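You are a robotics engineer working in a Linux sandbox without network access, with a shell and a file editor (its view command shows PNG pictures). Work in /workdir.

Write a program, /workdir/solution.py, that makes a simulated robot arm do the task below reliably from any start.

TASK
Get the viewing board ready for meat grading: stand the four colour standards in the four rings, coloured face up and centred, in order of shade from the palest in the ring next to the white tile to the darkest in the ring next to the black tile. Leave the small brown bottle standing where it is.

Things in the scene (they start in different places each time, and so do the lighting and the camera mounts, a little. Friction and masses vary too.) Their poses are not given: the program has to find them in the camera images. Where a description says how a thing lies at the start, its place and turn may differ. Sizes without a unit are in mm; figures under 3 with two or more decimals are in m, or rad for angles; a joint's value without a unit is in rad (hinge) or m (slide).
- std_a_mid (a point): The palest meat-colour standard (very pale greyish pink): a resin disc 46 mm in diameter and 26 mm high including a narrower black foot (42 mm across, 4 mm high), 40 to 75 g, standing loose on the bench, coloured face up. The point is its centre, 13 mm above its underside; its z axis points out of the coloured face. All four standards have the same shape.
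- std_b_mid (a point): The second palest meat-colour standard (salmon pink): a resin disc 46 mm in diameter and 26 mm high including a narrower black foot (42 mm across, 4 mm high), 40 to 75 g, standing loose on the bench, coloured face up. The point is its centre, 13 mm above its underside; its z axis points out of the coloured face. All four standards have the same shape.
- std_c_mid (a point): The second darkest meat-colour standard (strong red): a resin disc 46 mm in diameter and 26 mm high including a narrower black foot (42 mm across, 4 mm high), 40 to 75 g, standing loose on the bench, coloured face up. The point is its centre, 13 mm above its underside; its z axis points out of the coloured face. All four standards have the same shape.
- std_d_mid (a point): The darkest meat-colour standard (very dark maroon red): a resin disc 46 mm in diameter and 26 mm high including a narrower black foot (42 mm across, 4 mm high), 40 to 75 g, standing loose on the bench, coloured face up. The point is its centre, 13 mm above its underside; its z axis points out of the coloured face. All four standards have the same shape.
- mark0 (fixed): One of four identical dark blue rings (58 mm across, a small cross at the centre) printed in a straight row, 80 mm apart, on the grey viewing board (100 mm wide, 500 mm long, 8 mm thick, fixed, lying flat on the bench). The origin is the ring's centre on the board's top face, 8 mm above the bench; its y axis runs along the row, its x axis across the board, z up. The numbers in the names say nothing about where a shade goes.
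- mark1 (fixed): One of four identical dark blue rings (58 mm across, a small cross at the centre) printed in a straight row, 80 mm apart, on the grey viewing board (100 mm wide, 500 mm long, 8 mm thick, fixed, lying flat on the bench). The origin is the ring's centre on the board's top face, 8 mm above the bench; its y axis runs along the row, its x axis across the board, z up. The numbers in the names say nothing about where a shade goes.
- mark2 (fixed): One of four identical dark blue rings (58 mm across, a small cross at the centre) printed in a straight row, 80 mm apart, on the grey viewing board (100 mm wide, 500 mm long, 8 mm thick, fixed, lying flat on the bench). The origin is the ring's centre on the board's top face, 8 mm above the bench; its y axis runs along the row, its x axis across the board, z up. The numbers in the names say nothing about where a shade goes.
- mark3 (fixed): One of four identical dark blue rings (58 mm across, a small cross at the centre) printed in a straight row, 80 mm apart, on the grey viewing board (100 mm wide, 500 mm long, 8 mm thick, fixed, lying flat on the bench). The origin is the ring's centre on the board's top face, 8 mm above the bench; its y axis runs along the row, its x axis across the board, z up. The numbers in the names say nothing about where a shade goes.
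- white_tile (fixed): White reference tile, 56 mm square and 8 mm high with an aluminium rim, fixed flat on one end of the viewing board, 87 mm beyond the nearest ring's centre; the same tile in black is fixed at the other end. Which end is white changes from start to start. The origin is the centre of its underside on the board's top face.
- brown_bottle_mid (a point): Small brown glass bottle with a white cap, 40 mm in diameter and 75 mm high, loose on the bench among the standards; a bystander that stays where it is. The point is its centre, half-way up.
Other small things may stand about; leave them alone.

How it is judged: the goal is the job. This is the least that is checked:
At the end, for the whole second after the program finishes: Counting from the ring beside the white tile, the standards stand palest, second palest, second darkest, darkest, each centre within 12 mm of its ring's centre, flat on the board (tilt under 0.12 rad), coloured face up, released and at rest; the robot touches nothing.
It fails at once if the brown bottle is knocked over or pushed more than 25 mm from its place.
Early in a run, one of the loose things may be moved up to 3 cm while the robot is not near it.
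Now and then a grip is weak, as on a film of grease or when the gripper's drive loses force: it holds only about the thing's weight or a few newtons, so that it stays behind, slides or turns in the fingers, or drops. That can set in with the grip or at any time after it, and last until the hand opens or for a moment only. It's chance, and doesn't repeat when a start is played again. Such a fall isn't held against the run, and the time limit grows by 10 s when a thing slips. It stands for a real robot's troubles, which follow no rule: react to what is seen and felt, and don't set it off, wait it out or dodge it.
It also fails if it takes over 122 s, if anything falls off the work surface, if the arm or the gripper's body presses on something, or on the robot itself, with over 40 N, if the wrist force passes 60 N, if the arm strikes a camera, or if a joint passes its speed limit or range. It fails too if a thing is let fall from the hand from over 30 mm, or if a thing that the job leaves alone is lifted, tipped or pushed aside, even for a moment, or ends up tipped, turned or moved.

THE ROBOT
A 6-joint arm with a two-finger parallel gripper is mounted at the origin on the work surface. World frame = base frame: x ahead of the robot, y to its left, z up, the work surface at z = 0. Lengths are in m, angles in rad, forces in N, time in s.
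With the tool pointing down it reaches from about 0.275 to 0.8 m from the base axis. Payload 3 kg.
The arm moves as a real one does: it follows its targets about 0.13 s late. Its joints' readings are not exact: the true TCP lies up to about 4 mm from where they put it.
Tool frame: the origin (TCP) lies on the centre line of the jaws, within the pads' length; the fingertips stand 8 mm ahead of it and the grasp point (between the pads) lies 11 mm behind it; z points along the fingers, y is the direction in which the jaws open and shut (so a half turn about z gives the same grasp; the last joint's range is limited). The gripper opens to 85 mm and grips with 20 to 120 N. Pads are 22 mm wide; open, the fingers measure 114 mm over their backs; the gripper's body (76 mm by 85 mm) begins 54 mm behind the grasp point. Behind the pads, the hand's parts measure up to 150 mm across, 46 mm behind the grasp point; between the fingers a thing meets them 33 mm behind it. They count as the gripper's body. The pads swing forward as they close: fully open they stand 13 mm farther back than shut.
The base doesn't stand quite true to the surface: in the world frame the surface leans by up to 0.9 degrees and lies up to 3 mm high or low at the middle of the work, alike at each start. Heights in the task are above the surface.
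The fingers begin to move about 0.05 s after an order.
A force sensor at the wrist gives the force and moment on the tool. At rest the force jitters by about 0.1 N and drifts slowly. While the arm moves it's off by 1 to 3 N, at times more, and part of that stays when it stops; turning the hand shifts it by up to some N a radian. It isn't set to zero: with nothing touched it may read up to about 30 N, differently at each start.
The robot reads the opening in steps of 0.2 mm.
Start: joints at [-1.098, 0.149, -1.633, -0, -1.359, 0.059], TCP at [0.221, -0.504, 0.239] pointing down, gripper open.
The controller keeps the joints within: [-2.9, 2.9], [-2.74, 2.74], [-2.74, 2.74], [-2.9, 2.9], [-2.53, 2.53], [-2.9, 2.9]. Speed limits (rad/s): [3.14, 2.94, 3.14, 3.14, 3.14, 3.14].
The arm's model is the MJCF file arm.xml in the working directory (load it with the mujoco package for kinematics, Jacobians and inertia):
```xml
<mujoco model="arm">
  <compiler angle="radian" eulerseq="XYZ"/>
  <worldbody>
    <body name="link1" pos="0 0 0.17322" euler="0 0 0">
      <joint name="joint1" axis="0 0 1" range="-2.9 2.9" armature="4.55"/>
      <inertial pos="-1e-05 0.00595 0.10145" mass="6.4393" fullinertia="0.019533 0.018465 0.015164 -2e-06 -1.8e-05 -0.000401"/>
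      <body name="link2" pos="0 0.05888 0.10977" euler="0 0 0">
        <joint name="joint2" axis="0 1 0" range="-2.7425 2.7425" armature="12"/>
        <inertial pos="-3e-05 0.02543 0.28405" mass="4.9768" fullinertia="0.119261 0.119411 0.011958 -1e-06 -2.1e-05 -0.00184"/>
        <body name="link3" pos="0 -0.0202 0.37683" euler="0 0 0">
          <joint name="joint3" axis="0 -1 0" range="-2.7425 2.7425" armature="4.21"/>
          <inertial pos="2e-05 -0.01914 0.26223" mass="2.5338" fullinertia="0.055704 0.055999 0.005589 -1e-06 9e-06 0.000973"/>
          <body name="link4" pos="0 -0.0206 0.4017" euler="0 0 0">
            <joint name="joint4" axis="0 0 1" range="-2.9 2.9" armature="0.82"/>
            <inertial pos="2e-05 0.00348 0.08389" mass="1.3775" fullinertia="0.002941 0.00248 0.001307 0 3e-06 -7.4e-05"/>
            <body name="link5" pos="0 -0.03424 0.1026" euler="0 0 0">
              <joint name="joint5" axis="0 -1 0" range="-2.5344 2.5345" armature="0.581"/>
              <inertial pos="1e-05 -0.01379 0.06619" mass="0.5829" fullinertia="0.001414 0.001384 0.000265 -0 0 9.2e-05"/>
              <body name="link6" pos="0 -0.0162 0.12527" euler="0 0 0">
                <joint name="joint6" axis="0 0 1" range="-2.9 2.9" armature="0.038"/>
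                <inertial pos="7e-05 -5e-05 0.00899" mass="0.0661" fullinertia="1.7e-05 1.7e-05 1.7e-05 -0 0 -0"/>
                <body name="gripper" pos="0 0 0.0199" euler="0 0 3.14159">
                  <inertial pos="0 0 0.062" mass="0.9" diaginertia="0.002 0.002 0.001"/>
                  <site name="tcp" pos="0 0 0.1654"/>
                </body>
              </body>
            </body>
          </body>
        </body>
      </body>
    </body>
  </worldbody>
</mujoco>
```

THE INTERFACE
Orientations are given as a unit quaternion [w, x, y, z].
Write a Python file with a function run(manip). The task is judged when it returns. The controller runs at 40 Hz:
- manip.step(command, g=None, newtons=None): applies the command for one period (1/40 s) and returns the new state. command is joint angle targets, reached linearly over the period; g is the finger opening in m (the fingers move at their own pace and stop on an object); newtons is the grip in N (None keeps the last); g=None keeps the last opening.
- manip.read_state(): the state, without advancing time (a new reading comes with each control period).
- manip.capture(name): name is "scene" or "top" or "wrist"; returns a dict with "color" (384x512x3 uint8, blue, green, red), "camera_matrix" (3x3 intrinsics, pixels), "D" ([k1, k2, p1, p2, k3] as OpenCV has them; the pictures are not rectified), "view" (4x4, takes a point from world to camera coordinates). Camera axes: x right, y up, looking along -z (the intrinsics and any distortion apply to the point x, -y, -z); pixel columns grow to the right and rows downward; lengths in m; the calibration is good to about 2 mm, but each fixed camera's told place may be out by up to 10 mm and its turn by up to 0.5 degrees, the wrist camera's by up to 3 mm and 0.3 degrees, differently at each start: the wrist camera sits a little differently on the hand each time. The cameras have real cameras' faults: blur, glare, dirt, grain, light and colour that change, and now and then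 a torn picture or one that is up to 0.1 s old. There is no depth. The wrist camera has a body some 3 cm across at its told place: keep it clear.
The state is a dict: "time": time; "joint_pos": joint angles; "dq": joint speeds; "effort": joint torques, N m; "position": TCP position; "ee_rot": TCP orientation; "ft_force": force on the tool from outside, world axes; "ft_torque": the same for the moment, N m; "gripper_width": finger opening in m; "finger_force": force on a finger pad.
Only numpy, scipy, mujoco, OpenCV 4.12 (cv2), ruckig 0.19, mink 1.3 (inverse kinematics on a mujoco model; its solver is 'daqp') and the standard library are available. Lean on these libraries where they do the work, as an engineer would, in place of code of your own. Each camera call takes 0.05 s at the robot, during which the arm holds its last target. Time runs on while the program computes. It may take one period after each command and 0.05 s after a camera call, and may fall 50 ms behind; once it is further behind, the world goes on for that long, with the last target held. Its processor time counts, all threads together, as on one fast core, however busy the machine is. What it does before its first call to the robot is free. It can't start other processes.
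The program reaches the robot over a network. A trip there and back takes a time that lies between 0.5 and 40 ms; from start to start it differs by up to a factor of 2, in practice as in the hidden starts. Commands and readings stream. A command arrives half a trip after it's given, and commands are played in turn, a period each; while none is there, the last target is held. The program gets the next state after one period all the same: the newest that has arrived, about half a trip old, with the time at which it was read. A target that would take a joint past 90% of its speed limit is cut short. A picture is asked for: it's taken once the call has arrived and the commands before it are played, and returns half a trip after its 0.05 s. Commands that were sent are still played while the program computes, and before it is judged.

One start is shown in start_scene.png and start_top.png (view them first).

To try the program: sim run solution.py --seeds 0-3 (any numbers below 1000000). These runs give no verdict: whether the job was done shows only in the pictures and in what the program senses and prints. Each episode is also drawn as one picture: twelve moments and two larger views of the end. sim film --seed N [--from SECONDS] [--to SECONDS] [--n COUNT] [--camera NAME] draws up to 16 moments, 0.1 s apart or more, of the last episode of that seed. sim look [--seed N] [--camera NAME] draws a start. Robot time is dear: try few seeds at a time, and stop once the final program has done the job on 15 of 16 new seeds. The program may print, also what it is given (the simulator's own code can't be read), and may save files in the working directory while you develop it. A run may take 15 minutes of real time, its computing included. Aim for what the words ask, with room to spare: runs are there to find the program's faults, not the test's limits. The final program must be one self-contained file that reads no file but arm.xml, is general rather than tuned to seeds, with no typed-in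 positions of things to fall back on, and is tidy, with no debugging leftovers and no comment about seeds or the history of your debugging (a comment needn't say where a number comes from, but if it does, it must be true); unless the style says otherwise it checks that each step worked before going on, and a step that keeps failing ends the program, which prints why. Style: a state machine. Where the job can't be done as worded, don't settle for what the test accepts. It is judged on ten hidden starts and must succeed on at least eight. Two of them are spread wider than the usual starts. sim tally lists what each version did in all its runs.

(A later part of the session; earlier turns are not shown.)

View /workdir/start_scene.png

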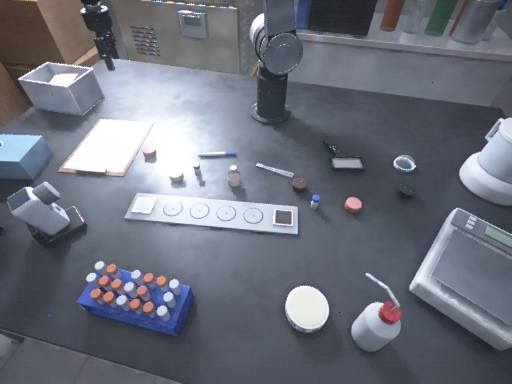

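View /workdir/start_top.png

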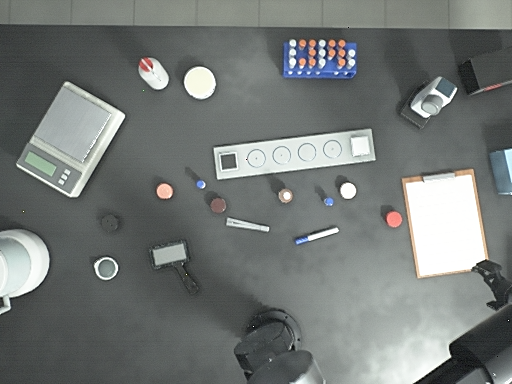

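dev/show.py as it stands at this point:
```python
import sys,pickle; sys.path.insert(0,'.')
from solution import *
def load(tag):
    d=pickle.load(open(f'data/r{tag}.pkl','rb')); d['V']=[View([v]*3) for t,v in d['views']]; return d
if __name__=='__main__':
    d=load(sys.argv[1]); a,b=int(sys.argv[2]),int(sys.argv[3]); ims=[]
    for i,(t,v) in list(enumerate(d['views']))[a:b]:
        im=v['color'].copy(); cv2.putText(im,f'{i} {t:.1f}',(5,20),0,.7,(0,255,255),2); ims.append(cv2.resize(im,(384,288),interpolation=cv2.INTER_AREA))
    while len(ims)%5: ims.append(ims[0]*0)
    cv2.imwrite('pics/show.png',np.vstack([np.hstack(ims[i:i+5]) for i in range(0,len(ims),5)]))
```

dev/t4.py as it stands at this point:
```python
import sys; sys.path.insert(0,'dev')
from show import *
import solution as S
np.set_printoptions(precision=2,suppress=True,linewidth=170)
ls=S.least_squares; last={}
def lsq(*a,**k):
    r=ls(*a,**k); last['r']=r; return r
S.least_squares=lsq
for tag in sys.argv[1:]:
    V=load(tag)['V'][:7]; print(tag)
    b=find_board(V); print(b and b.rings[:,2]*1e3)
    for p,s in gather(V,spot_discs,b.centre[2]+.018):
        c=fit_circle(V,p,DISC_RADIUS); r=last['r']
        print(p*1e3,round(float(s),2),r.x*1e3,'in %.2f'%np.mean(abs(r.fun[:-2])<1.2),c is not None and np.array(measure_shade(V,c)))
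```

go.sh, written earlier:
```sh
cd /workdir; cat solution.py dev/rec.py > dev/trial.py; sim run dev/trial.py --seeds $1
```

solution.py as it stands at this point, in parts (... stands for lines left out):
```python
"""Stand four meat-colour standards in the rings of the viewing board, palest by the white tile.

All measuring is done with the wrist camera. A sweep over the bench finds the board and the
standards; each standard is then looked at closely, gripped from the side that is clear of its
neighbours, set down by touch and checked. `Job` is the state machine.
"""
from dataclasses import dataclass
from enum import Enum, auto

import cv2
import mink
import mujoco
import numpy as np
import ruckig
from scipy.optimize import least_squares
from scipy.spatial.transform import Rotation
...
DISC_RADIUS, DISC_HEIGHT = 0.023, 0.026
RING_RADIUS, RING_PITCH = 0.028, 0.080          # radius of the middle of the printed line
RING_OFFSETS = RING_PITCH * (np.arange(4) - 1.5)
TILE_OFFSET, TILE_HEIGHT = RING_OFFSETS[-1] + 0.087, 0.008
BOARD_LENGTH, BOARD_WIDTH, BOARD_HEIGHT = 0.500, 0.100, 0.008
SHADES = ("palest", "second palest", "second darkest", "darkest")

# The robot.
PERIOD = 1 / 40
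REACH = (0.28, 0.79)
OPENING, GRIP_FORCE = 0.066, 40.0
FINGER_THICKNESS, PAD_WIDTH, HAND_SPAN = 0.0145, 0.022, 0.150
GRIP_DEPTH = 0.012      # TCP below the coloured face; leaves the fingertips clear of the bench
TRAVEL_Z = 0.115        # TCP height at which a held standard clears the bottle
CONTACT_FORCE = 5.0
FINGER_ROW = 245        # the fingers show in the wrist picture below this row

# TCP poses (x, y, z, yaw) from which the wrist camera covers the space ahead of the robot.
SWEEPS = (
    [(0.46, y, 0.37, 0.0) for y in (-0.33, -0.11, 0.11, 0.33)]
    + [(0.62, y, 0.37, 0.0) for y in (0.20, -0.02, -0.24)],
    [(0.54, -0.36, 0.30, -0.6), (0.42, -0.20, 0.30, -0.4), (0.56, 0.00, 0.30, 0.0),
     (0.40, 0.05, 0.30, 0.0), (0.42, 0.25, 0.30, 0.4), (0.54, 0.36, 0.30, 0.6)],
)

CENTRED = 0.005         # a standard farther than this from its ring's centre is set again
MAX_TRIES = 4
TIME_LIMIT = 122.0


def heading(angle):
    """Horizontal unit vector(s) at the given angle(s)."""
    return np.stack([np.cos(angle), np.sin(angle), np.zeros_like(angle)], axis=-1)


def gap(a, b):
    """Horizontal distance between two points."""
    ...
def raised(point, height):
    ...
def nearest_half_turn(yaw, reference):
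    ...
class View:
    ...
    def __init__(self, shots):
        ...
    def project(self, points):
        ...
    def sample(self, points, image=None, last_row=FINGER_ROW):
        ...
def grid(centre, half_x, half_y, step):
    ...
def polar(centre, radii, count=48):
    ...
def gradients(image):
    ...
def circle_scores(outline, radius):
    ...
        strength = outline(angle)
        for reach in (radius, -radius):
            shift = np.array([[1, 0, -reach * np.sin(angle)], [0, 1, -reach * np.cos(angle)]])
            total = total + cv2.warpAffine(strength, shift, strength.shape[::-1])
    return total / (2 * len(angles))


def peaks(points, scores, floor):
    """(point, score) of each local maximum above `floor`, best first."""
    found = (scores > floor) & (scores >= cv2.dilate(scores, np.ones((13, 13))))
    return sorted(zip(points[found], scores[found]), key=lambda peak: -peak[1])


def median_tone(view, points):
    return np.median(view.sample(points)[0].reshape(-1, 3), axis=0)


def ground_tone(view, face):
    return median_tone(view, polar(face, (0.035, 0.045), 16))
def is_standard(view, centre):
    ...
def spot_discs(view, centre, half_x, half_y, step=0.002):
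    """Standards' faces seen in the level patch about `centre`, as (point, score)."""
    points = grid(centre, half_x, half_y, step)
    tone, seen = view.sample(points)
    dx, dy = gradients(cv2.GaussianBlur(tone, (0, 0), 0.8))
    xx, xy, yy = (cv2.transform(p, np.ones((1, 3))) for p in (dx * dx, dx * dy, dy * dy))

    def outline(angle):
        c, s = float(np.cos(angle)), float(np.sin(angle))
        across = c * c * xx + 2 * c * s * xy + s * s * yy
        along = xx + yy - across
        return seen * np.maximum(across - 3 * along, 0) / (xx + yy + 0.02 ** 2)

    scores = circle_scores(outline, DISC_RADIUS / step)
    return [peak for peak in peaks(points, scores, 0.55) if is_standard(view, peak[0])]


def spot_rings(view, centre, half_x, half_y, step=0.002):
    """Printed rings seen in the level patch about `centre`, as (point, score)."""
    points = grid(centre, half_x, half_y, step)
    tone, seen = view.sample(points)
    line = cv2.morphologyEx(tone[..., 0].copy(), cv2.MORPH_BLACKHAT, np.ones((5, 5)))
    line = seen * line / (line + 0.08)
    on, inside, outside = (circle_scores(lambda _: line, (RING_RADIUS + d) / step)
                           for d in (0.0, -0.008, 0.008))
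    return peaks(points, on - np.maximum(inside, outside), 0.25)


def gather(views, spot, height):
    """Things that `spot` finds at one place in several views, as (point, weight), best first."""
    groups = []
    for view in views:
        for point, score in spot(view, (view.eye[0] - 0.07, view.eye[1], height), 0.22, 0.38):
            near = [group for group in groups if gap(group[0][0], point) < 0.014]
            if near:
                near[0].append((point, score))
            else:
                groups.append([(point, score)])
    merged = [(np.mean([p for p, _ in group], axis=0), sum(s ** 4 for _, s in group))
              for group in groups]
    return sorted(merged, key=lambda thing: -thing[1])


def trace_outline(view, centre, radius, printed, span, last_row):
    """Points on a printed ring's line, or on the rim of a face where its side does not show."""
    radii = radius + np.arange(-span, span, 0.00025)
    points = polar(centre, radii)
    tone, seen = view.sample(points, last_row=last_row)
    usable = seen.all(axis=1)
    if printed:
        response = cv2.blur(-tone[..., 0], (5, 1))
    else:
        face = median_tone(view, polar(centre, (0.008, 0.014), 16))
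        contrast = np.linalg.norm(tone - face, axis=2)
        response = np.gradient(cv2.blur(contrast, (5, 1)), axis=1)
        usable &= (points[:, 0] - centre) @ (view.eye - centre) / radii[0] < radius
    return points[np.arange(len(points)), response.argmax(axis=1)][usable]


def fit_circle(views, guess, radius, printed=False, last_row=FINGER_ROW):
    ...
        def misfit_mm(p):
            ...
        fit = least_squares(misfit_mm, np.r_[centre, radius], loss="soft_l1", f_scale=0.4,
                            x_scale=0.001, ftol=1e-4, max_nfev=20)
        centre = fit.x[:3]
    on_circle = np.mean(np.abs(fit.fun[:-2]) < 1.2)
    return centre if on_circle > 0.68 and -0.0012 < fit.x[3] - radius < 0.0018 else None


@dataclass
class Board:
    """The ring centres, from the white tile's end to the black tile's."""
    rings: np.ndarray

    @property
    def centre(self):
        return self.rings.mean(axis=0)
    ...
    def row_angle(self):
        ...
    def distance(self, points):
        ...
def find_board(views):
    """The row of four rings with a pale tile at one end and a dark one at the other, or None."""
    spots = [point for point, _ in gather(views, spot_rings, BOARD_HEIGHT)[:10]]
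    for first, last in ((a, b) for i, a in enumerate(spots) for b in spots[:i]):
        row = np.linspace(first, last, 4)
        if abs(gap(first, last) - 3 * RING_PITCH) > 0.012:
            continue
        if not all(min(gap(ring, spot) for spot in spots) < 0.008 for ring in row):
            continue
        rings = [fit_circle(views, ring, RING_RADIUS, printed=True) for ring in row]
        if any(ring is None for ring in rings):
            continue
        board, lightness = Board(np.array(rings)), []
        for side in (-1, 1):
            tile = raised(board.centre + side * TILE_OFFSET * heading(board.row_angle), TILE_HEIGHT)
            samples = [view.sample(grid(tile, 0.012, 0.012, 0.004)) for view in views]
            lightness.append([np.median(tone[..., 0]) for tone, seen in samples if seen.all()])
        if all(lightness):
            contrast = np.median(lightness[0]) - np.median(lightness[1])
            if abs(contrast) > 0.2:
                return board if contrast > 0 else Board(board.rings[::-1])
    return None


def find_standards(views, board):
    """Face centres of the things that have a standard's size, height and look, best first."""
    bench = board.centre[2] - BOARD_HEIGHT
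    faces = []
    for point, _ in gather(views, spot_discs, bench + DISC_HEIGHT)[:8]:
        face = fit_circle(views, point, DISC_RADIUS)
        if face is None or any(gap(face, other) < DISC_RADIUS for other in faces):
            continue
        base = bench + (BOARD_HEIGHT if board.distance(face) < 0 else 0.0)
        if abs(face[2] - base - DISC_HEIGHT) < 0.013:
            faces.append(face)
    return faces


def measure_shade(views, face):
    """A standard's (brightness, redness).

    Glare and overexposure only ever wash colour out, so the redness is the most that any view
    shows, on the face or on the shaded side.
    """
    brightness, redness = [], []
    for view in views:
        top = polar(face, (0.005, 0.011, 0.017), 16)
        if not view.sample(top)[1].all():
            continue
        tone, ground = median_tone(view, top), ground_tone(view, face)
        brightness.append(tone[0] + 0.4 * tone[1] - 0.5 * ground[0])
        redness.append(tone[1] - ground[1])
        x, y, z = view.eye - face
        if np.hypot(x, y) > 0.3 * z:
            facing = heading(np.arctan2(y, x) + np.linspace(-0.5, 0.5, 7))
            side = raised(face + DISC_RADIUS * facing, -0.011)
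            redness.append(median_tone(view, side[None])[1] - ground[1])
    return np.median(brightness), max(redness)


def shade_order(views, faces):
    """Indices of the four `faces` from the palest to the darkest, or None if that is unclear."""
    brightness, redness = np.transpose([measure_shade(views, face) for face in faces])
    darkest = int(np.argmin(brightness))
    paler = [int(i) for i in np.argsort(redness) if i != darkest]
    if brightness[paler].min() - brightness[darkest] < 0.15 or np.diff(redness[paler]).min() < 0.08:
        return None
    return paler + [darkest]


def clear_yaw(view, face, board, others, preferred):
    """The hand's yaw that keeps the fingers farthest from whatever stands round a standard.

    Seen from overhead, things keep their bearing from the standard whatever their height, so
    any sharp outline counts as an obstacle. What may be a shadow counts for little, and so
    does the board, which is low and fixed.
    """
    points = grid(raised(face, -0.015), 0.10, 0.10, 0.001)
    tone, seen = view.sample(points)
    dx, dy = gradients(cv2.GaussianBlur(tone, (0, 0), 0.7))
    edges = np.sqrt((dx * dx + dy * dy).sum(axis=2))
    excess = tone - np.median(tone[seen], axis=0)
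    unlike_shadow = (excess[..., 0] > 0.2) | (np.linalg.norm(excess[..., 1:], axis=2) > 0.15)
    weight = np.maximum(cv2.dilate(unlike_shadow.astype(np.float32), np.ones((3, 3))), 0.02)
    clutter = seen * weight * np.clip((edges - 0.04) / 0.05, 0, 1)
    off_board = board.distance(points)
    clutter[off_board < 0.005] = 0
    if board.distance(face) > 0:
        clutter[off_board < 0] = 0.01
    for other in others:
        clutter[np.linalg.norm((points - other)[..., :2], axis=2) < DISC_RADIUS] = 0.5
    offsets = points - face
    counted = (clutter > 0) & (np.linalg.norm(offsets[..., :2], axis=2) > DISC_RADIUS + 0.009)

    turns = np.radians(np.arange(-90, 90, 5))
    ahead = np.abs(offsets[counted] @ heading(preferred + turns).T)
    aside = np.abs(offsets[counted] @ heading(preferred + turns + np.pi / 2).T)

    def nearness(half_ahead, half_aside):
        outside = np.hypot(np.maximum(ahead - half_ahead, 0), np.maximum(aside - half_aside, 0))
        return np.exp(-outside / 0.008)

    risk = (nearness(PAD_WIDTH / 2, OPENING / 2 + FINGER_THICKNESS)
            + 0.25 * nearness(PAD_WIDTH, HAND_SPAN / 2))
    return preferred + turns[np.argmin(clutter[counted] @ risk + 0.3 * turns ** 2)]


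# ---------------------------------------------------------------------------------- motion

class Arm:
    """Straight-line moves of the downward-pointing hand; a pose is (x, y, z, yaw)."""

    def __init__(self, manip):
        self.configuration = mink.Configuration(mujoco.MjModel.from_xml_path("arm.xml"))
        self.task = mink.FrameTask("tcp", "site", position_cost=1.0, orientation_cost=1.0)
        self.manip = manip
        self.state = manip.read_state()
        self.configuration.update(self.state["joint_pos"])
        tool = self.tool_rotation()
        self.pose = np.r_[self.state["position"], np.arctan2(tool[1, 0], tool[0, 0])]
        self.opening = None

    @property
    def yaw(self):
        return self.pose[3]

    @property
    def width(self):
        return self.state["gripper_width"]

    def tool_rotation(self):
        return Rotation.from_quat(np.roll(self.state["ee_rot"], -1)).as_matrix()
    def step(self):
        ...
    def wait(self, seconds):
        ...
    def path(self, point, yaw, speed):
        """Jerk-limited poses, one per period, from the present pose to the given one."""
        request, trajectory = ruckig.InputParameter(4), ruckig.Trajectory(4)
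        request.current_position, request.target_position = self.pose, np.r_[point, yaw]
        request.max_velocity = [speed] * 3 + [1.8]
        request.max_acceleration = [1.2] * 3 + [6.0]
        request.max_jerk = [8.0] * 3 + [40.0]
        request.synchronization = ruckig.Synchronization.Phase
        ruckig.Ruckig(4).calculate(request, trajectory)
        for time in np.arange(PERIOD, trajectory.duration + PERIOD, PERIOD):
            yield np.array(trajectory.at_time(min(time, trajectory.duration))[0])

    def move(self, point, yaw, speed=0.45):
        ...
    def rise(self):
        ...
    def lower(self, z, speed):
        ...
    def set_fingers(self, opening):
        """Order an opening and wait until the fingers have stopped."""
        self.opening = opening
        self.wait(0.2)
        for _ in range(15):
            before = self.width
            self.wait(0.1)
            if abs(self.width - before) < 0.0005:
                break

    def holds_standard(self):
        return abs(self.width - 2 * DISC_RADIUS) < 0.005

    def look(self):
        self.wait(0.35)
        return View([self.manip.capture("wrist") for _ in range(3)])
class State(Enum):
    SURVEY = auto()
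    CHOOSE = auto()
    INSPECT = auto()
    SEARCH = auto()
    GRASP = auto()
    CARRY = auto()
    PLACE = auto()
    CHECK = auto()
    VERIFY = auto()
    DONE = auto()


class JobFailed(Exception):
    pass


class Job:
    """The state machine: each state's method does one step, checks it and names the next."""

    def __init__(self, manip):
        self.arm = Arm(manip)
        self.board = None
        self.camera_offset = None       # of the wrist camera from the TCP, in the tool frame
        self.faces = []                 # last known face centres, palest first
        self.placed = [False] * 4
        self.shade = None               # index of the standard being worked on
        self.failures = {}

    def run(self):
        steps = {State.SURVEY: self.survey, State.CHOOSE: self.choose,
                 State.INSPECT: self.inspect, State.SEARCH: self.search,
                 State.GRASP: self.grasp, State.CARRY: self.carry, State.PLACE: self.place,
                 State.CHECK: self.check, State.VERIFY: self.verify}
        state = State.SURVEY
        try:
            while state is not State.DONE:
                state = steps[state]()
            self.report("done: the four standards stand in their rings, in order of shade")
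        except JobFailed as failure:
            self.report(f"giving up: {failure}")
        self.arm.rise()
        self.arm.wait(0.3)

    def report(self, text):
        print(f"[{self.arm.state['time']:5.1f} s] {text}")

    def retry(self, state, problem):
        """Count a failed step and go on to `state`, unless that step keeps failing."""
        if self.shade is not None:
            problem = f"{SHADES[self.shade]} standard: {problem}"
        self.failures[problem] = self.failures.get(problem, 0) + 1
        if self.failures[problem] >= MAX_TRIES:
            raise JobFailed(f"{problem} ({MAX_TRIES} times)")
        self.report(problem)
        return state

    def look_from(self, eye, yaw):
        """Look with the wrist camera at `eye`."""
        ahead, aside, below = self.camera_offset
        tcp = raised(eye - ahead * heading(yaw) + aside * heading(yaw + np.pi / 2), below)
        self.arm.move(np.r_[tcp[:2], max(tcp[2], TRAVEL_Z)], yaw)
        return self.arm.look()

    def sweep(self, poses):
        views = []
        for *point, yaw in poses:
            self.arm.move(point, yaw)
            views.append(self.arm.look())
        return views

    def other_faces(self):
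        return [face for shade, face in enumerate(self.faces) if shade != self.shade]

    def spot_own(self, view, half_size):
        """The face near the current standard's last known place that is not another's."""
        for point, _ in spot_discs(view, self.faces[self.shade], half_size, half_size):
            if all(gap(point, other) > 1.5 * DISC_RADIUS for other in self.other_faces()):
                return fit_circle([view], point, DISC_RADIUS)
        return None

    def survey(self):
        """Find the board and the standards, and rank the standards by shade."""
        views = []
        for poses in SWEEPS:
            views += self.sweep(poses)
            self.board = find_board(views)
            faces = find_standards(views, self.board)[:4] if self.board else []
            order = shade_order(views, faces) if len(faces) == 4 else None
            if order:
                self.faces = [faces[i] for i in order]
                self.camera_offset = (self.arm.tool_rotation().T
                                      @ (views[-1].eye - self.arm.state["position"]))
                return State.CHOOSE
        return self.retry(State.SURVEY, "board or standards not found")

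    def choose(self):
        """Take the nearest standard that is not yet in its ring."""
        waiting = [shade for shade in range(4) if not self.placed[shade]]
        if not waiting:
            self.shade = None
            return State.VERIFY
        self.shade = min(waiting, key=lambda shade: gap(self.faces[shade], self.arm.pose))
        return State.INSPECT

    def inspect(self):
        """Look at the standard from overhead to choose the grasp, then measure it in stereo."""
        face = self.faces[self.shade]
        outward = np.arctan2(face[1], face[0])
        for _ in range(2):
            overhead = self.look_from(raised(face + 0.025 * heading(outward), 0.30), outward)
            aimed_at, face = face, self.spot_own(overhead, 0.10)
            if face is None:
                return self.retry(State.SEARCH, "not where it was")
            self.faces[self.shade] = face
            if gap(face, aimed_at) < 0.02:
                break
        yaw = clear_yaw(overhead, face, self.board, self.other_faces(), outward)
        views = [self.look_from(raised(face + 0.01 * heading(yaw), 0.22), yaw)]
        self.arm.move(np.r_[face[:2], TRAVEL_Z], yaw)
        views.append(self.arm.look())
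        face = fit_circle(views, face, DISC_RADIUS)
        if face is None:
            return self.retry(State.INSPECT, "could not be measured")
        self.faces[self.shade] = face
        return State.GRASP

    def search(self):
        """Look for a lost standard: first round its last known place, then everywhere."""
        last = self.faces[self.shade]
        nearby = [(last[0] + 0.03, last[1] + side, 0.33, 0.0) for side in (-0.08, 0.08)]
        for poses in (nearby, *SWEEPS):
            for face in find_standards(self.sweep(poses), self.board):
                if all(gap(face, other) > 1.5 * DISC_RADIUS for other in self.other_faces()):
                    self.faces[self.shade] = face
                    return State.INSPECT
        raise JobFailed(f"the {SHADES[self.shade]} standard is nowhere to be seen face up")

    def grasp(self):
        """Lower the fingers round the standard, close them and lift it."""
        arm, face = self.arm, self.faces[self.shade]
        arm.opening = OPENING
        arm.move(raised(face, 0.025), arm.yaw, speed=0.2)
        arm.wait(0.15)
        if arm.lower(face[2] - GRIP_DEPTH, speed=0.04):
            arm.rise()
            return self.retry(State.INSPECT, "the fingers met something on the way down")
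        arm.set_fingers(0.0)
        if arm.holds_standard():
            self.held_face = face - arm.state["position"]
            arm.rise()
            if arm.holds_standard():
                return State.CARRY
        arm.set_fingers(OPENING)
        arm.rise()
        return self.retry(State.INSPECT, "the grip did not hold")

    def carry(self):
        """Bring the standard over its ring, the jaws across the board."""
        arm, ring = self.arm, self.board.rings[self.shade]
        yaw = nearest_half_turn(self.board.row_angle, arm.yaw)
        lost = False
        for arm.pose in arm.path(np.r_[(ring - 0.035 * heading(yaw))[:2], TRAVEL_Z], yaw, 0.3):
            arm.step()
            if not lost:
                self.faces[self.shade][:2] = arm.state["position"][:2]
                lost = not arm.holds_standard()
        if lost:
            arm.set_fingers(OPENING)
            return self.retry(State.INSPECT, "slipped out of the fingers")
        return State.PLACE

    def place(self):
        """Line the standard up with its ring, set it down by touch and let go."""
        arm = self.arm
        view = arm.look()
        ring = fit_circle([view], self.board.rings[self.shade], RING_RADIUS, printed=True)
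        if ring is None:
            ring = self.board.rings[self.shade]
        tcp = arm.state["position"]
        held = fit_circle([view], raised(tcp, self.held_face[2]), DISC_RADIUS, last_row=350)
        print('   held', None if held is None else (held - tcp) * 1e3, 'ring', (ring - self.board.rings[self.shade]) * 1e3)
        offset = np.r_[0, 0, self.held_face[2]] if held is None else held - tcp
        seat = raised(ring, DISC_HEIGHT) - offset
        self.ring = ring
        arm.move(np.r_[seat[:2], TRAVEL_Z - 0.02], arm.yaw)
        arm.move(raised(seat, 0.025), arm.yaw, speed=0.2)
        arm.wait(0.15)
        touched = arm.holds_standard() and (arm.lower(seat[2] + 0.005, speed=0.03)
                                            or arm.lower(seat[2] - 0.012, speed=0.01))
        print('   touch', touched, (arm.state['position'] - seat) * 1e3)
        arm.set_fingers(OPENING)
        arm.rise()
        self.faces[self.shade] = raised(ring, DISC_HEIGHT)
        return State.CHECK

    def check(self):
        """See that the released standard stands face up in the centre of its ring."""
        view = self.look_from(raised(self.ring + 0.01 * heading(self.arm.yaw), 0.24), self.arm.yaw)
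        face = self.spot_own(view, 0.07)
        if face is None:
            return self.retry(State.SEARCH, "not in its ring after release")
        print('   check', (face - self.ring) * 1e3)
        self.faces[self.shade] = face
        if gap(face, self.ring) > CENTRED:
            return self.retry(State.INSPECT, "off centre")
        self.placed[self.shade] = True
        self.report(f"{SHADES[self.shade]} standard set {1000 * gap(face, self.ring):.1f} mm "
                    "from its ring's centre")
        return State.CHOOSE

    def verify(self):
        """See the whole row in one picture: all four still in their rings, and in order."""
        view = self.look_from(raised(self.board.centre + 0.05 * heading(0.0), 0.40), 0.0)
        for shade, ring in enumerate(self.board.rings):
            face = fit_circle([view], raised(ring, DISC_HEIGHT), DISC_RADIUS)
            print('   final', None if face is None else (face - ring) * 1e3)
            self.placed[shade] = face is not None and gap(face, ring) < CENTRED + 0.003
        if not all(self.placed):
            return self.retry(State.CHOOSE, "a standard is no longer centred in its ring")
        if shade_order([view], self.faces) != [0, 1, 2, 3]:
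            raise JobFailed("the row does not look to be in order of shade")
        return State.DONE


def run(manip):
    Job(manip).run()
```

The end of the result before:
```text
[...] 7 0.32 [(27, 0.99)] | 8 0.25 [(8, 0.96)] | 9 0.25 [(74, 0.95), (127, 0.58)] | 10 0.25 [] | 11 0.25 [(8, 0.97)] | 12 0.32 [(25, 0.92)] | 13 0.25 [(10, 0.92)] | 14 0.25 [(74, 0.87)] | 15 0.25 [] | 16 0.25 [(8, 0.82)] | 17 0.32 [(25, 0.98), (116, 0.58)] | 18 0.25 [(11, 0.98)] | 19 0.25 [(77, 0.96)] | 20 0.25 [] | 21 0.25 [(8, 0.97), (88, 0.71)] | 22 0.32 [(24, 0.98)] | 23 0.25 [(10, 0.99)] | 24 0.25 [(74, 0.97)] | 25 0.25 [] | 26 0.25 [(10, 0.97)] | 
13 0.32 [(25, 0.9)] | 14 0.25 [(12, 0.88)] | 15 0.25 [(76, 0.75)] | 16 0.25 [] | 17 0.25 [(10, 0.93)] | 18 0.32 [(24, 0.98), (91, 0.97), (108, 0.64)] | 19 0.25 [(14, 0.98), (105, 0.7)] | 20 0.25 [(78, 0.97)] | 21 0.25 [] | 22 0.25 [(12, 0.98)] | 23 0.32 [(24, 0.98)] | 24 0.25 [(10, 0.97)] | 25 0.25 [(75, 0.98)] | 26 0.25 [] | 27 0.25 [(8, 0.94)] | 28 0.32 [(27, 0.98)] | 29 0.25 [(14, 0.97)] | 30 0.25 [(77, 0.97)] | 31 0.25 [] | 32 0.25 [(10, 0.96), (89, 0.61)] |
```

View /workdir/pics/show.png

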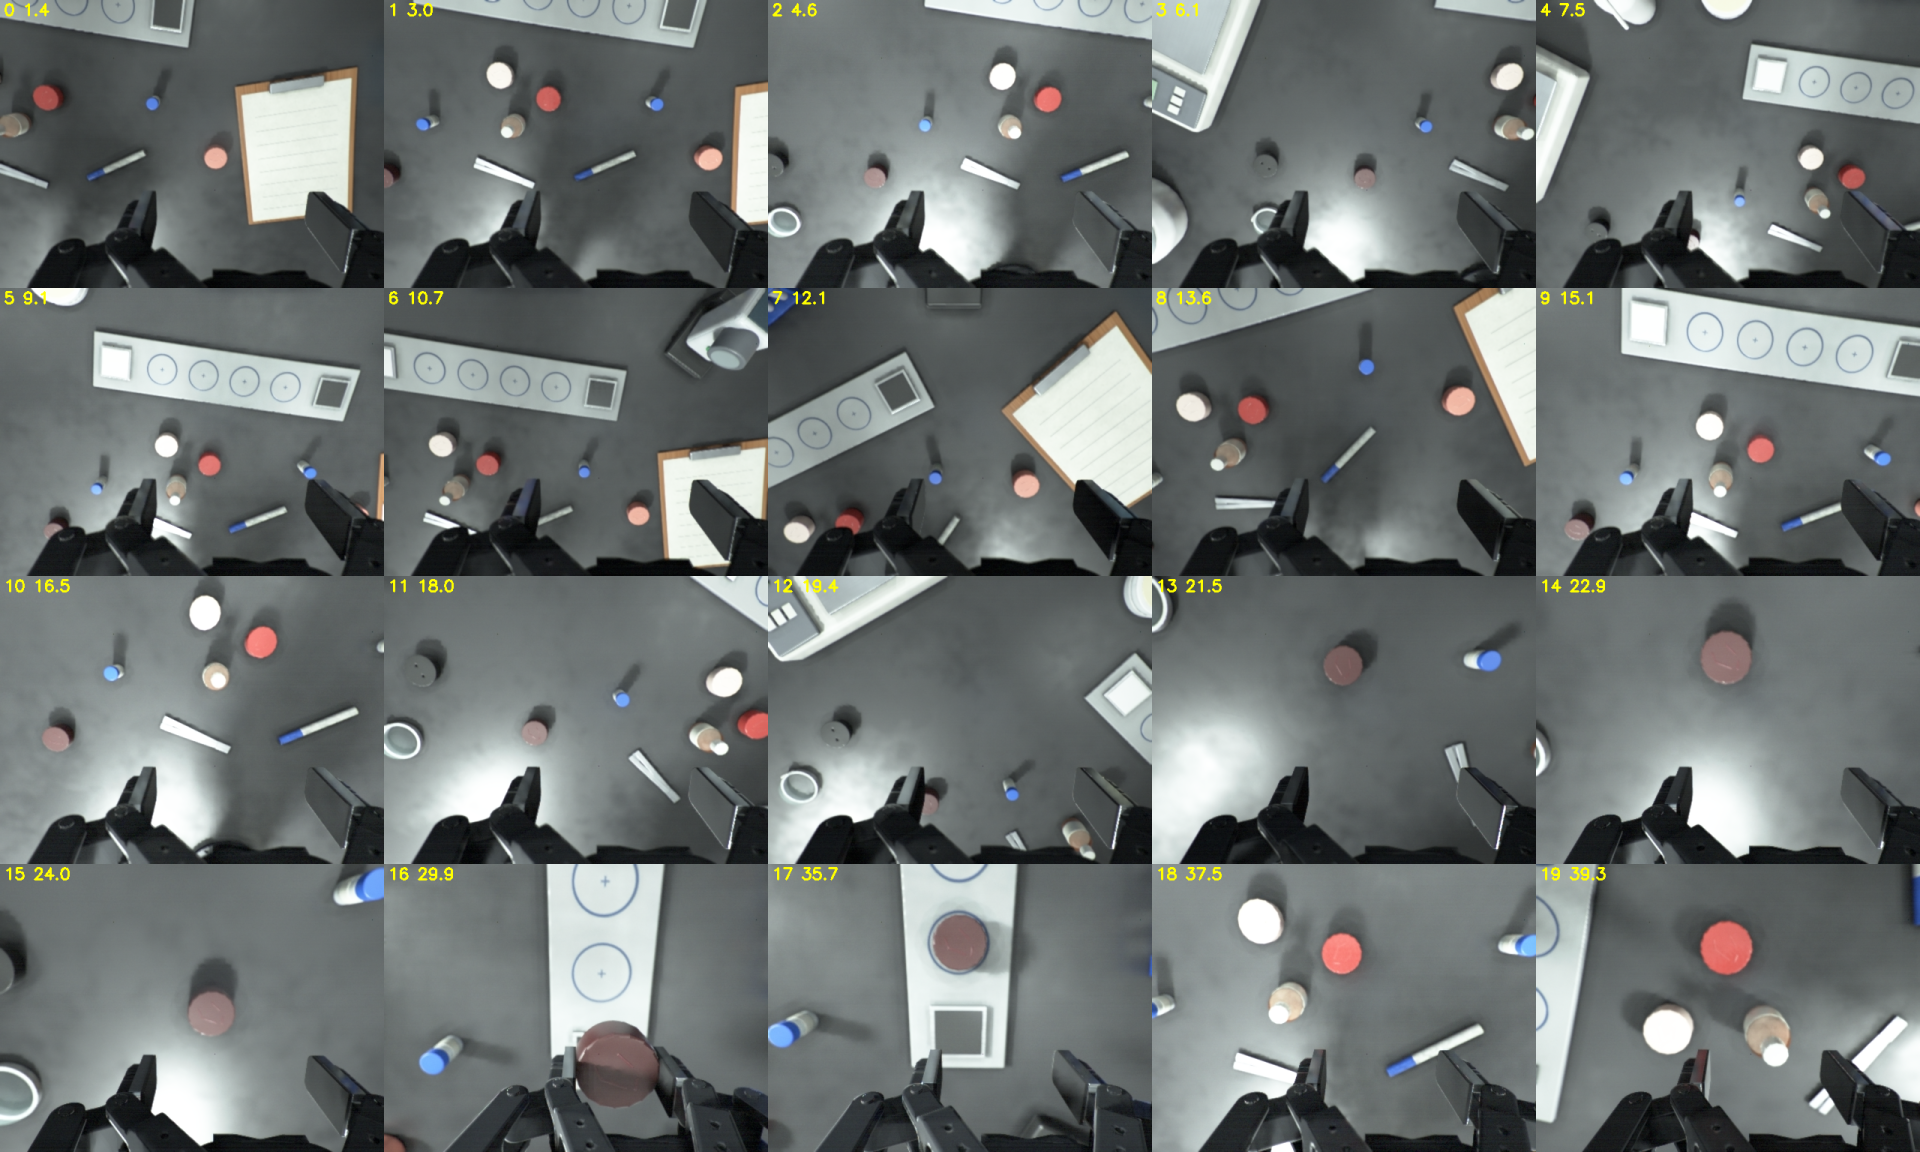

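```bash
cd /workdir; python - <<'E'
s=open('solution.py').read()
def rep(a,b):
    global s
    assert s.count(a)==1,(s.count(a),a)
    s=s.replace(a,b)
def between(a,b,new):
    global s
    i=s.index(a); j=s.index(b,i); s=s[:i]+new+s[j:]
rep("from enum import Enum, auto\n","from enum import Enum, auto\nfrom typing import NamedTuple\n")
rep("from dataclasses import dataclass\n","from collections import Counter\n")
rep("@dataclass\nclass Board:","class Board(NamedTuple):")
rep("REACH = (0.28, 0.79)\nOPENING, GRIP_FORCE = 0.066, 40.0\n","REACH = (0.275, 0.80)\nOPENING, RELEASE_OPENING = 0.066, 0.056\nGRIP_FORCE = 20.0       # light, so that a standard gives way in the pads before forces get high\n")
rep("GRIP_DEPTH = 0.012","GRIP_DEPTH = 0.010")
between("SWEEPS = (","def heading",'''SWEEPS = (
    [(0.38, y, 0.40, 0.0) for y in (-0.33, -0.11, 0.11, 0.33)]
    + [(0.59, y, 0.40, 0.0) for y in (0.22, 0.0, -0.22)],
    [(0.48, -0.32, 0.33, 0.0), (0.33, -0.20, 0.33, 0.0), (0.33, 0.20, 0.33, 0.0),
     (0.48, 0.32, 0.33, 0.0), (0.47, 0.0, 0.33, 0.0), (0.66, 0.0, 0.38, 0.0)],
)

APART = 0.040           # faces closer together than this are one and the same standard
CENTRED = 0.005         # a standard farther than this from its ring's centre is set again
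MAX_TRIES = 4


''')
between("def peaks(","def median_tone",'''class Sighting(NamedTuple):
    view: View
    point: np.ndarray
    score: float


def peaks(view, points, scores, floor):
    """A sighting for each local maximum of `scores` above `floor`, best first."""
    found = (scores > floor) & (scores >= cv2.dilate(scores, np.ones((13, 13))))
    return sorted((Sighting(view, *peak) for peak in zip(points[found], scores[found])),
                  key=lambda sighting: -sighting.score)


''')
rep("about `centre`, as (point, score).\"\"\"\n    points = grid(centre, half_x, half_y, step)\n    tone, seen = view.sample(points)\n    dx","about `centre`, best first.\"\"\"\n    points = grid(centre, half_x, half_y, step)\n    tone, seen = view.sample(points)\n    dx")
rep("about `centre`, as (point, score).","about `centre`, best first.")
rep("[peak for peak in peaks(points, scores, 0.55) if is_standard(view, peak[0])]","[peak for peak in peaks(view, points, scores, 0.55) if is_standard(view, peak.point)]")
rep("peaks(points, on -","peaks(view, points, on -")
between("def gather(","def trace_outline",'''def gather(views, spot, height):
    """What `spot` finds in the views, grouped by place; the most convincing groups first."""
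    groups = []
    for view in views:
        for sighting in spot(view, (view.eye[0] - 0.07, view.eye[1], height), 0.22, 0.38):
            group = next((g for g in groups if gap(g[0].point, sighting.point) < 0.012), None)
            if group is None:
                groups.append([sighting])
            else:
                group.append(sighting)
    return sorted(groups, key=lambda group: -sum(sighting.score ** 4 for sighting in group))


def mean_point(sightings):
    return np.mean([sighting.point for sighting in sightings], axis=0)


''')
rep("[point for point, _ in gather(views, spot_rings, BOARD_HEIGHT)[:10]]","[mean_point(group) for group in gather(views, spot_rings, BOARD_HEIGHT)[:12]]")
between("def find_standards","def clear_yaw",'''def find_standards(views, board):
    """(face centre, sightings) of what has a standard's size, height and look, best first."""
    bench = board.centre[2] - BOARD_HEIGHT
    found = []
    for group in gather(views, spot_discs, bench + DISC_HEIGHT)[:8]:
        best = max(group, key=lambda sighting: sighting.score)
        if best.score < 0.7 or any(gap(best.point, face) < APART for face, _ in found):
            continue
        face = fit_circle([sighting.view for sighting in group], mean_point(group), DISC_RADIUS)
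        if face is None:        # it may have been moved between the views
            face = fit_circle([best.view], best.point, DISC_RADIUS)
        if face is not None:
            base = bench + (BOARD_HEIGHT if board.distance(face) < 0 else 0.0)
            if abs(face[2] - base - DISC_HEIGHT) < 0.013:
                found.append((face, group))
    return found


def measure_shade(sightings):
    """A standard's (brightness, redness).

    Glare and overexposure wash colour out, so the redness is the most that any view shows,
    on the face or on the shaded side.
    """
    brightness, redness = [], []
    for view, face, _ in sightings:
        tone = median_tone(view, polar(face, (0.005, 0.011, 0.017), 16))
        ground = ground_tone(view, face)
        brightness.append(tone[0] + 0.4 * tone[1] - 0.5 * ground[0])
        redness.append(tone[1] - ground[1])
        x, y, z = view.eye - face
        if np.hypot(x, y) > 0.3 * z:
            facing = heading(np.arctan2(y, x) + np.linspace(-0.5, 0.5, 7))
            side = raised(face + DISC_RADIUS * facing, -0.011)
            redness.append(median_tone(view, side[None])[1] - ground[1])
    return np.median(brightness), max(redness)


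def shade_order(groups):
    """Indices of four groups of sightings from the palest to the darkest, or None if unclear."""
    brightness, redness = np.transpose([measure_shade(group) for group in groups])
    darkest = int(np.argmin(brightness))
    paler = [int(i) for i in np.argsort(redness) if i != darkest]
    if brightness[paler].min() - brightness[darkest] < 0.15 or np.diff(redness[paler]).min() < 0.08:
        return None
    return paler + [darkest]


''')
rep("[speed] * 3 + [1.8]","[speed] * 3 + [1.6]")
rep('''    @property
    def width(self):
        return self.state["gripper_width"]

''','')
rep("before = self.width",'before = self.state["gripper_width"]')
rep("abs(self.width - before)",'abs(self.state["gripper_width"] - before)')
between("    def holds_standard","    def look(",'''    def grips_firmly(self):
        return (abs(self.state["gripper_width"] - 2 * DISC_RADIUS) < 0.005
                and self.state["finger_force"] > GRIP_FORCE / 2)

    def is_empty(self):
        """Whether the fingers have closed past the smallest size of a standard."""
        return self.state["gripper_width"] < DISC_HEIGHT - 0.006

''')
between("class Job:","def run(manip)",'''class Job:
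    """The state machine: each state's method does one step, checks it and names the next."""

    def __init__(self, manip):
        self.arm = Arm(manip)
        self.board = None
        self.camera_offset = None       # of the wrist camera from the TCP, in the tool frame
        self.faces = []                 # last known face centres, palest first
        self.placed = [False] * 4
        self.seats = [None] * 4         # (ring centre, yaw) as seen when setting each one down
        self.shade = None               # index of the standard being worked on
        self.face_above_tcp = None      # of the standard in the hand
        self.failures = Counter()

    def run(self):
        steps = {State.SURVEY: self.survey, State.CHOOSE: self.choose,
                 State.INSPECT: self.inspect, State.SEARCH: self.search,
                 State.GRASP: self.grasp, State.CARRY: self.carry, State.PLACE: self.place,
                 State.CHECK: self.check, State.VERIFY: self.verify}
        state = State.SURVEY
        try:
            while state is not State.DONE:
                state = steps[state]()
            self.report("done: the four standards stand in their rings, in order of shade")
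        except JobFailed as failure:
            self.report(f"giving up: {failure}")
        self.arm.rise()
        self.arm.wait(0.2)

    def report(self, text):
        subject = "" if self.shade is None else f"{SHADES[self.shade]} standard: "
        print(f"[{self.arm.state['time']:5.1f} s] {subject}{text}")

    def retry(self, state, problem):
        """Count a failed step and go on to `state`, unless that step keeps failing."""
        self.failures[self.shade, problem] += 1
        if self.failures[self.shade, problem] >= MAX_TRIES:
            raise JobFailed(f"{problem} ({MAX_TRIES} times)")
        self.report(problem)
        return state

    def fresh_angle(self):
        """A turn that differs after each failure, to get past glare or dirt on the lens."""
        count = sum(n for (shade, _), n in self.failures.items() if shade == self.shade)
        return (0.0, 0.35, -0.35)[count % 3]

    def look_from(self, eye, yaw):
        """Look with the wrist camera at `eye`."""
        ahead, aside, below = self.camera_offset
        tcp = raised(eye - ahead * heading(yaw) + aside * heading(yaw + np.pi / 2), below)
        self.arm.move(np.r_[tcp[:2], max(tcp[2], TRAVEL_Z)], yaw)
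        return self.arm.look()

    def sweep(self, poses):
        views = []
        for *point, yaw in poses:
            self.arm.move(point, yaw)
            views.append(self.arm.look())
        return views

    def other_faces(self):
        return [face for shade, face in enumerate(self.faces) if shade != self.shade]

    def is_own(self, point):
        return all(gap(point, other) > APART for other in self.other_faces())

    def spot_own(self, view):
        """The current standard's face, if it shows near its last known place."""
        for sighting in spot_discs(view, self.faces[self.shade], 0.10, 0.10):
            if self.is_own(sighting.point):
                return fit_circle([view], sighting.point, DISC_RADIUS)
        return None

    def lost(self):
        self.arm.set_fingers(OPENING)
        return self.retry(State.INSPECT, "slipped out of the fingers")

    def survey(self):
        """Find the board and the standards, and rank the standards by shade."""
        views = []
        for poses in SWEEPS:
            views += self.sweep(poses)
            self.board = find_board(views)
            found = find_standards(views, self.board)[:4] if self.board else []
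            order = shade_order([group for _, group in found]) if len(found) == 4 else None
            if order:
                self.faces = [found[i][0] for i in order]
                self.camera_offset = (self.arm.tool_rotation().T
                                      @ (views[-1].eye - self.arm.state["position"]))
                return State.CHOOSE
        return self.retry(State.SURVEY, "cannot make out four standards of different shades"
                          if self.board else "cannot find the board")

    def choose(self):
        """Take the nearest standard that is not yet in its ring."""
        waiting = [shade for shade in range(4) if not self.placed[shade]]
        if not waiting:
            self.shade = None
            return State.VERIFY
        self.shade = min(waiting, key=lambda shade: gap(self.faces[shade], self.arm.pose))
        return State.INSPECT

    def inspect(self):
        """Look at the standard from overhead to choose the grasp, then measure it in stereo."""
        face, turn = self.faces[self.shade], self.fresh_angle()
        outward = np.arctan2(face[1], face[0])
        for _ in range(2):
            eye = raised(face + 0.025 * heading(outward + turn), 0.30)
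            overhead = self.look_from(eye, outward + turn)
            aimed_at, face = face, self.spot_own(overhead)
            if face is None:
                return self.retry(State.SEARCH, "not seen where it was")
            self.faces[self.shade] = face
            if gap(face, aimed_at) < 0.02:
                break
        if not REACH[0] < np.hypot(face[0], face[1]) < REACH[1]:
            raise JobFailed("it lies out of reach")
        yaw = clear_yaw(overhead, face, self.board, self.other_faces(), outward)
        aside = 0.1 * turn * heading(yaw + np.pi / 2)
        views = [self.look_from(raised(face + 0.01 * heading(yaw) + aside, 0.22), yaw)]
        self.arm.move(np.r_[(face + aside)[:2], TRAVEL_Z], yaw)
        views.append(self.arm.look())
        face = fit_circle(views, face, DISC_RADIUS)
        if face is None:
            return self.retry(State.INSPECT, "could not be measured")
        print('   face', face * 1e3, 'dz', (face[2] - self.faces[self.shade][2]) * 1e3, 'turn', np.degrees(yaw - outward))
        self.faces[self.shade] = face
        self.arm.move(np.r_[face[:2], self.arm.pose[2] - 0.01], yaw) if turn else None
        return State.GRASP

    def search(self):
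        """Look for a lost standard: first round its last known place, then everywhere."""
        last = self.faces[self.shade]
        nearby = [(last[0], last[1] + side, 0.36, 0.0) for side in (-0.08, 0.08)]
        for poses in (nearby, *SWEEPS):
            for face, _ in find_standards(self.sweep(poses), self.board):
                if self.is_own(face):
                    self.faces[self.shade] = face
                    return State.INSPECT
        raise JobFailed("it is nowhere to be seen standing face up")

    def grasp(self):
        """Lower the fingers round the standard, close them and lift it."""
        arm, face = self.arm, self.faces[self.shade]
        depth = face[2] - GRIP_DEPTH
        arm.opening = OPENING
        arm.move(raised(face, 0.02), arm.yaw, speed=0.2)
        arm.wait(0.1)
        if arm.lower(depth + 0.007, speed=0.04):
            arm.rise()
            return self.retry(State.INSPECT, "the fingers met something on the way down")
        if arm.lower(depth, speed=0.015):
            arm.move(raised(arm.pose[:3], 0.006), arm.yaw)      # room for the pads to swing
        arm.set_fingers(0.0)
        if not arm.grips_firmly():
            arm.set_fingers(OPENING)
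            arm.rise()
            return self.retry(State.INSPECT, "no firm grip")
        self.face_above_tcp = face[2] - arm.state["position"][2]
        arm.rise()
        return self.lost() if arm.is_empty() else State.CARRY

    def carry(self):
        """Bring the standard to just short of its ring, the jaws across the board."""
        arm = self.arm
        yaw = nearest_half_turn(self.board.row_angle, arm.yaw)
        goal = self.board.rings[self.shade] - 0.015 * heading(yaw)
        for arm.pose in arm.path(np.r_[goal[:2], TRAVEL_Z], yaw, speed=0.3):
            arm.step()
            if not arm.is_empty():
                self.faces[self.shade][:2] = arm.state["position"][:2]
        return self.lost() if arm.is_empty() else State.PLACE

    def place(self):
        """Line the standard up with its ring, set it down by touch and let go.

        Ring and standard are measured in one picture, so the camera's mounting error cancels.
        """
        arm = self.arm
        view, tcp = arm.look(), arm.state["position"]
        ring, held = self.board.rings[self.shade], raised(tcp, self.face_above_tcp)
        seen_ring = fit_circle([view], ring, RING_RADIUS, printed=True, last_row=HELD_ROWS[0])
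        seen_held = fit_circle([view], held, DISC_RADIUS, last_row=HELD_ROWS[1])
        print('   held', None if seen_held is None else (seen_held - tcp) * 1e3, 'ring', None if seen_ring is None else (seen_ring - ring) * 1e3)
        ring = ring if seen_ring is None else seen_ring
        held = held if seen_held is None else seen_held
        self.seats[self.shade] = ring, arm.yaw
        self.faces[self.shade] = raised(ring, DISC_HEIGHT)
        seat = self.faces[self.shade] - (held - tcp)
        arm.move(np.r_[seat[:2], TRAVEL_Z - 0.025], arm.yaw)
        if arm.is_empty():
            arm.rise()
            return self.lost()
        arm.move(raised(seat, 0.025), arm.yaw, speed=0.2)
        arm.wait(0.1)
        if not arm.is_empty() and not arm.lower(seat[2] + 0.003, speed=0.02):
            arm.lower(seat[2] - 0.012, speed=0.01)
        print('   touch', (arm.state['position'] - seat) * 1e3, arm.state['finger_force'])
        arm.set_fingers(RELEASE_OPENING)
        arm.rise()
        arm.opening = OPENING
        return State.CHECK

    def check(self):
        """See that the released standard stands face up in the centre of its ring."""
        ring, yaw = self.seats[self.shade]
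        face = self.spot_own(self.look_from(raised(ring + 0.01 * heading(yaw), 0.24), yaw))
        self.placed[self.shade] = face is not None and gap(face, ring) < CENTRED
        if face is None:
            return self.retry(State.INSPECT, "not seen in its ring")
        self.faces[self.shade] = face
        self.report(f"stands {1000 * gap(face, ring):.1f} mm from its ring's centre")
        return State.CHOOSE if self.placed[self.shade] else self.retry(State.INSPECT, "off centre")

    def verify(self):
        """See the whole row in one picture: all four still in their rings, and in order."""
        turn = self.fresh_angle()
        eye = raised(self.board.centre + 0.05 * heading(0.0) + 0.2 * turn * heading(np.pi / 2), 0.40)
        view = self.look_from(eye, 0.0)
        row = []
        for shade, ring in enumerate(self.board.rings):
            face = fit_circle([view], raised(ring, DISC_HEIGHT), DISC_RADIUS)
            print('   final', None if face is None else (face - ring) * 1e3)
            if face is None or gap(face, ring) > CENTRED + 0.003:
                state = self.retry(State.CHECK, "the row needs a closer look")
                self.shade = shade
                return state
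            row.append([Sighting(view, face, 1.0)])
        print('   shades', np.array([measure_shade(g) for g in row]).ravel() * 100)
        if shade_order(row) != [0, 1, 2, 3]:
            return self.retry(State.VERIFY, "the row does not look to be in order of shade")
        return State.DONE


''')
rep("FINGER_ROW = 245        # the fingers show in the wrist picture below this row\n","FINGER_ROW = 245        # the fingers show in the wrist picture below this row\nHELD_ROWS = (198, 350)  # and a held standard between these rows\n")
rep('''        self.arm.move(np.r_[face[:2], self.arm.pose[2] - 0.01], yaw) if turn else None
''','')
rep('''        arm.opening = OPENING
        arm.move(raised(face, 0.02), arm.yaw, speed=0.2)
''','''        arm.opening = OPENING
        arm.move(np.r_[face[:2], TRAVEL_Z - 0.01], arm.yaw)
        arm.move(raised(face, 0.02), arm.yaw, speed=0.2)
''')
open('solution.py','w').write(s)
E
cat > dev/t4.py <<'E'
import sys; sys.path.insert(0,'dev')
from show import *
np.set_printoptions(precision=2,suppress=True,linewidth=170)
for tag in sys.argv[1:]:
    V=load(tag)['V'][:7]; print(tag)
    b=find_board(V); print(b and b.rings[:,2]*1e3)
    print([(np.round(mean_point(g)[:2]*1e3).tolist(),[round(float(x.score),2) for x in g]) for g in gather(V,spot_discs,b.centre[2]+.018)])
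    for f,g in find_standards(V,b): print(f*1e3,np.array(measure_shade(g)))
E
python dev/t4.py 124463363433 125379551847 124174339560; time sh dev/go.sh 20-22
```

```text
124463363433
[9.16 9.17 8.78 9.01]
[([522.0, -295.0], [0.98, 0.94, 0.92, 0.95]), ([497.0, -166.0], [0.86, 0.84, 0.77, 0.73, 0.83]), ([549.0, 393.0], [0.85, 0.98, 0.92]), ([452.0, 233.0], [0.92, 0.96]), ([434.0, 227.0], [0.96]), ([426.0, 27.0], [0.61])]
[ 522.32 -295.32   25.56] [3.05 1.01]
[ 496.33 -166.11   24.49] [2.52 0.32]
[550.53 394.91  24.36] [3.16 0.49]
[453.09 233.56  26.39] [3.17 0.12]
125379551847
[7.56 7.96 8.   8.24]
[([521.0, 96.0], [0.89, 0.91, 0.81, 0.85, 0.69, 0.77]), ([427.0, -237.0], [0.99, 0.97]), ([465.0, -104.0], [0.98, 0.93]), ([412.0, 358.0], [0.93, 0.96]), ([479.0, -126.0], [0.97]), ([449.0, -2.0], [0.61])]
[520.88  95.73  22.2 ] [2.58 0.3 ]
[ 426.11 -237.8    24.5 ] [3.14 0.15]
[ 464.5  -104.36   24.08] [3.17 0.44]
[411.17 358.38  21.44] [3.07 0.76]
124174339560
[5.75 6.12 6.85 7.11]
[([518.0, 49.0], [0.98, 0.98, 0.89, 0.96, 0.98, 0.98]), ([478.0, -39.0], [0.92, 0.97, 0.92, 0.74, 0.63]), ([357.0, -360.0], [0.98, 0.93]), ([425.0, 24.0], [0.58])]
[517.26  48.99  21.32] [3.21 0.13]
[475.96 -39.74  21.21] [3.07 1.11]
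[ 356.97 -360.81   24.12] [3.18 0.54]
seed 20: ran (87.31 s, 0.34 s of it while the program computed)
  peaks (forces smoothed over 0.04 s; joint_speed as a share of its limit): {'wrist_N': 12.57, 'joint_speed': 0.64}
  printed:
    tag 629785780168
       face [ 476.1 -192.7   24.9] dz 0.6456834726402336 turn 5.000000000000001
       held [-1.3 -0.7 10.1] ring [-0.4 -0.6 -0. ]
       touch [-0.2 -0.1 -1.6] 21.529555320739746
    [ 26.1 s] second palest standard: stands 0.8 mm from its ring's centre
       face [559.2 106.6  24.1] dz -0.3474353505510744 turn -10.0
    [ 35.2 s] palest standard: slipped out of the fingers
       face [555.9 104.8  23.9] dz -0.1209921232977508 turn -10.0
       held None ring [ 2.5 -0.1 -0. ]
       touch [  0.2   0.2 -11.5] 11.912341914139688
    [ 51.2 s] palest standard: stands 1.0 mm from its ring's centre
       face [ 374.  -255.3   24.2] dz 1.4285497166187897 turn 50.0
       held [ 1.5  0.9 10.1] ring [ 2.   0.4 -0. ]
       touch [ 0.  -0.1 -3. ] 21.678180992603302
    [ 68.0 s] darkest standard: stands 0.5 mm from its ring's centre
       face [348.  251.8  22. ] dz -1.2242282253611299 turn -20.0
       held [ 1.6  1.6 10. ] ring [ 1.8  0.3 -0. ]
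       touch [-0.2  0.2 -2.5] 21.677503287792206
    [ 83.6 s] second darkest standard: stands 1.0 mm from its ring's centre
       final [ 0.8  0.8 26. ]
       final [ 0.6  0.3 26. ]
       final [-0.3 -0.9 26. ]
       final [ 1.4 -2.3 26. ]
       shades [288.8  11.  282.   52.7 267.1 103.8 207.5  35.6]
    [ 85.6 s] done: the four standards stand in their rings, in order of shade
seed 21: ran (76.73 s, 0.28 s of it while the program computed)
  peaks (forces smoothed over 0.04 s; joint_speed as a share of its limit): {'wrist_N': 13.8, 'joint_speed': 0.69}
  printed:
    tag 629758055902
       face [ 497.8 -123.1   24.2] dz -1.7919881987566235 turn 29.999999999999996
       held [ 1.7  0.8 10.1] ring [ 0.6  2.9 -0. ]
       touch [-0.3  0.4 -1.7] 21.838832795619965
    [ 26.1 s] darkest standard: stands 1.1 mm from its ring's centre
       face [534.8 203.   22.8] dz -0.018842392557998078 turn -20.0
       held [ 0.4 -0.4 10.1] ring [ 1.   2.9 -0. ]
       touch [-0.2  0.1 -1.2] 21.717473566532135
    [ 41.6 s] palest standard: stands 1.3 mm from its ring's centre
       face [ 375.4 -259.8   24.6] dz 0.6386901001268139 turn 40.0
       held [ 0.6  0.3 10. ] ring [ 1.1  2.8 -0. ]
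       touch [-0.1  0.5 -1. ] 21.774773597717285
    [ 57.4 s] second palest standard: stands 0.8 mm from its ring's centre
       face [430.9 223.1  22.1] dz 0.9265659361385147 turn 50.0
       held [ 1.7 -0.6 10.1] ring [ 0.9  2.8 -0. ]
       touch [-0.3 -0.2 -1.6] 21.8137389421463
    [ 73.2 s] second darkest standard: stands 0.1 mm from its ring's centre
       final [ 1.2  1.3 26. ]
       final [ 1.7  1.  26. ]
       final [ 0.6 -0.2 26. ]
       final [ 1.1 -1.  26. ]
       shades [290.1  12.4 286.3  48.9 272.  104.9 211.2  33.7]
    [ 75.0 s] done: the four standards stand in their rings, in order of shade
seed 22: ran (79.08 s, 0.3 s of it while the program computed)
  peaks (forces smoothed over 0.04 s; joint_speed as a share of its limit): {'wrist_N': 16.33, 'joint_speed': 0.58}
  printed:
    tag 630086222591
       face [ 514.1 -233.2   23.1] dz 0.5136426426047801 turn -24.999999999999996
       held [-2.  -0.3 10.1] ring [-1.7  1.3 -0. ]
       touch [-0.2 -0.  -1.6] 21.823620200157166
    [ 26.1 s] second darkest standard: stands 0.8 mm from its ring's centre
       face [467.7 161.7  20.8] dz 0.3867096959061303 turn -85.0
       held None ring [-1.8  1.1 -0. ]
       touch [-0.1 -0.3 -2.4] 21.8340003490448
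    [ 42.0 s] palest standard: stands 2.6 mm from its ring's centre
       face [471.8 435.2  19.8] dz -1.6356949817873043 turn 5.000000000000001
       held [ 0.7  0.5 10.3] ring [ 1.8  0.8 -0. ]
       touch [ 0.  -0.2 -9.5] 21.262384057044983
    [ 59.0 s] second palest standard: stands 0.1 mm from its ring's centre
       face [ 511.  -141.9   23.8] dz 2.287559882252051 turn 45.0
       held [ 0.9  1.9 10.1] ring [ 2.2  0.6 -0. ]
       touch [ 0.3  0.  -9.9] 26.544482019235147
    [ 75.4 s] darkest standard: stands 0.9 mm from its ring's centre
       final [-1.7 -2.6 26. ]
       final [ 0.8 -1.4 26. ]
       final [-0.4 -0.  26. ]
       final [ 0.7  0.  26. ]
       shades [285.4  13.2 280.5  52.8 269.3 101.3 216.5  28.6]
    [ 77.4 s] done: the four standards stand in their rings, in order of shade
seed 20 drawn, picture: /workdir/pics/film_25_20.png
seed 21 drawn, picture: /workdir/pics/film_25_21.png
seed 22 drawn, picture: /workdir/pics/film_25_22.png
3 run

real	4m54.710s
user	0m0.062s
sys	0m0.014s
```

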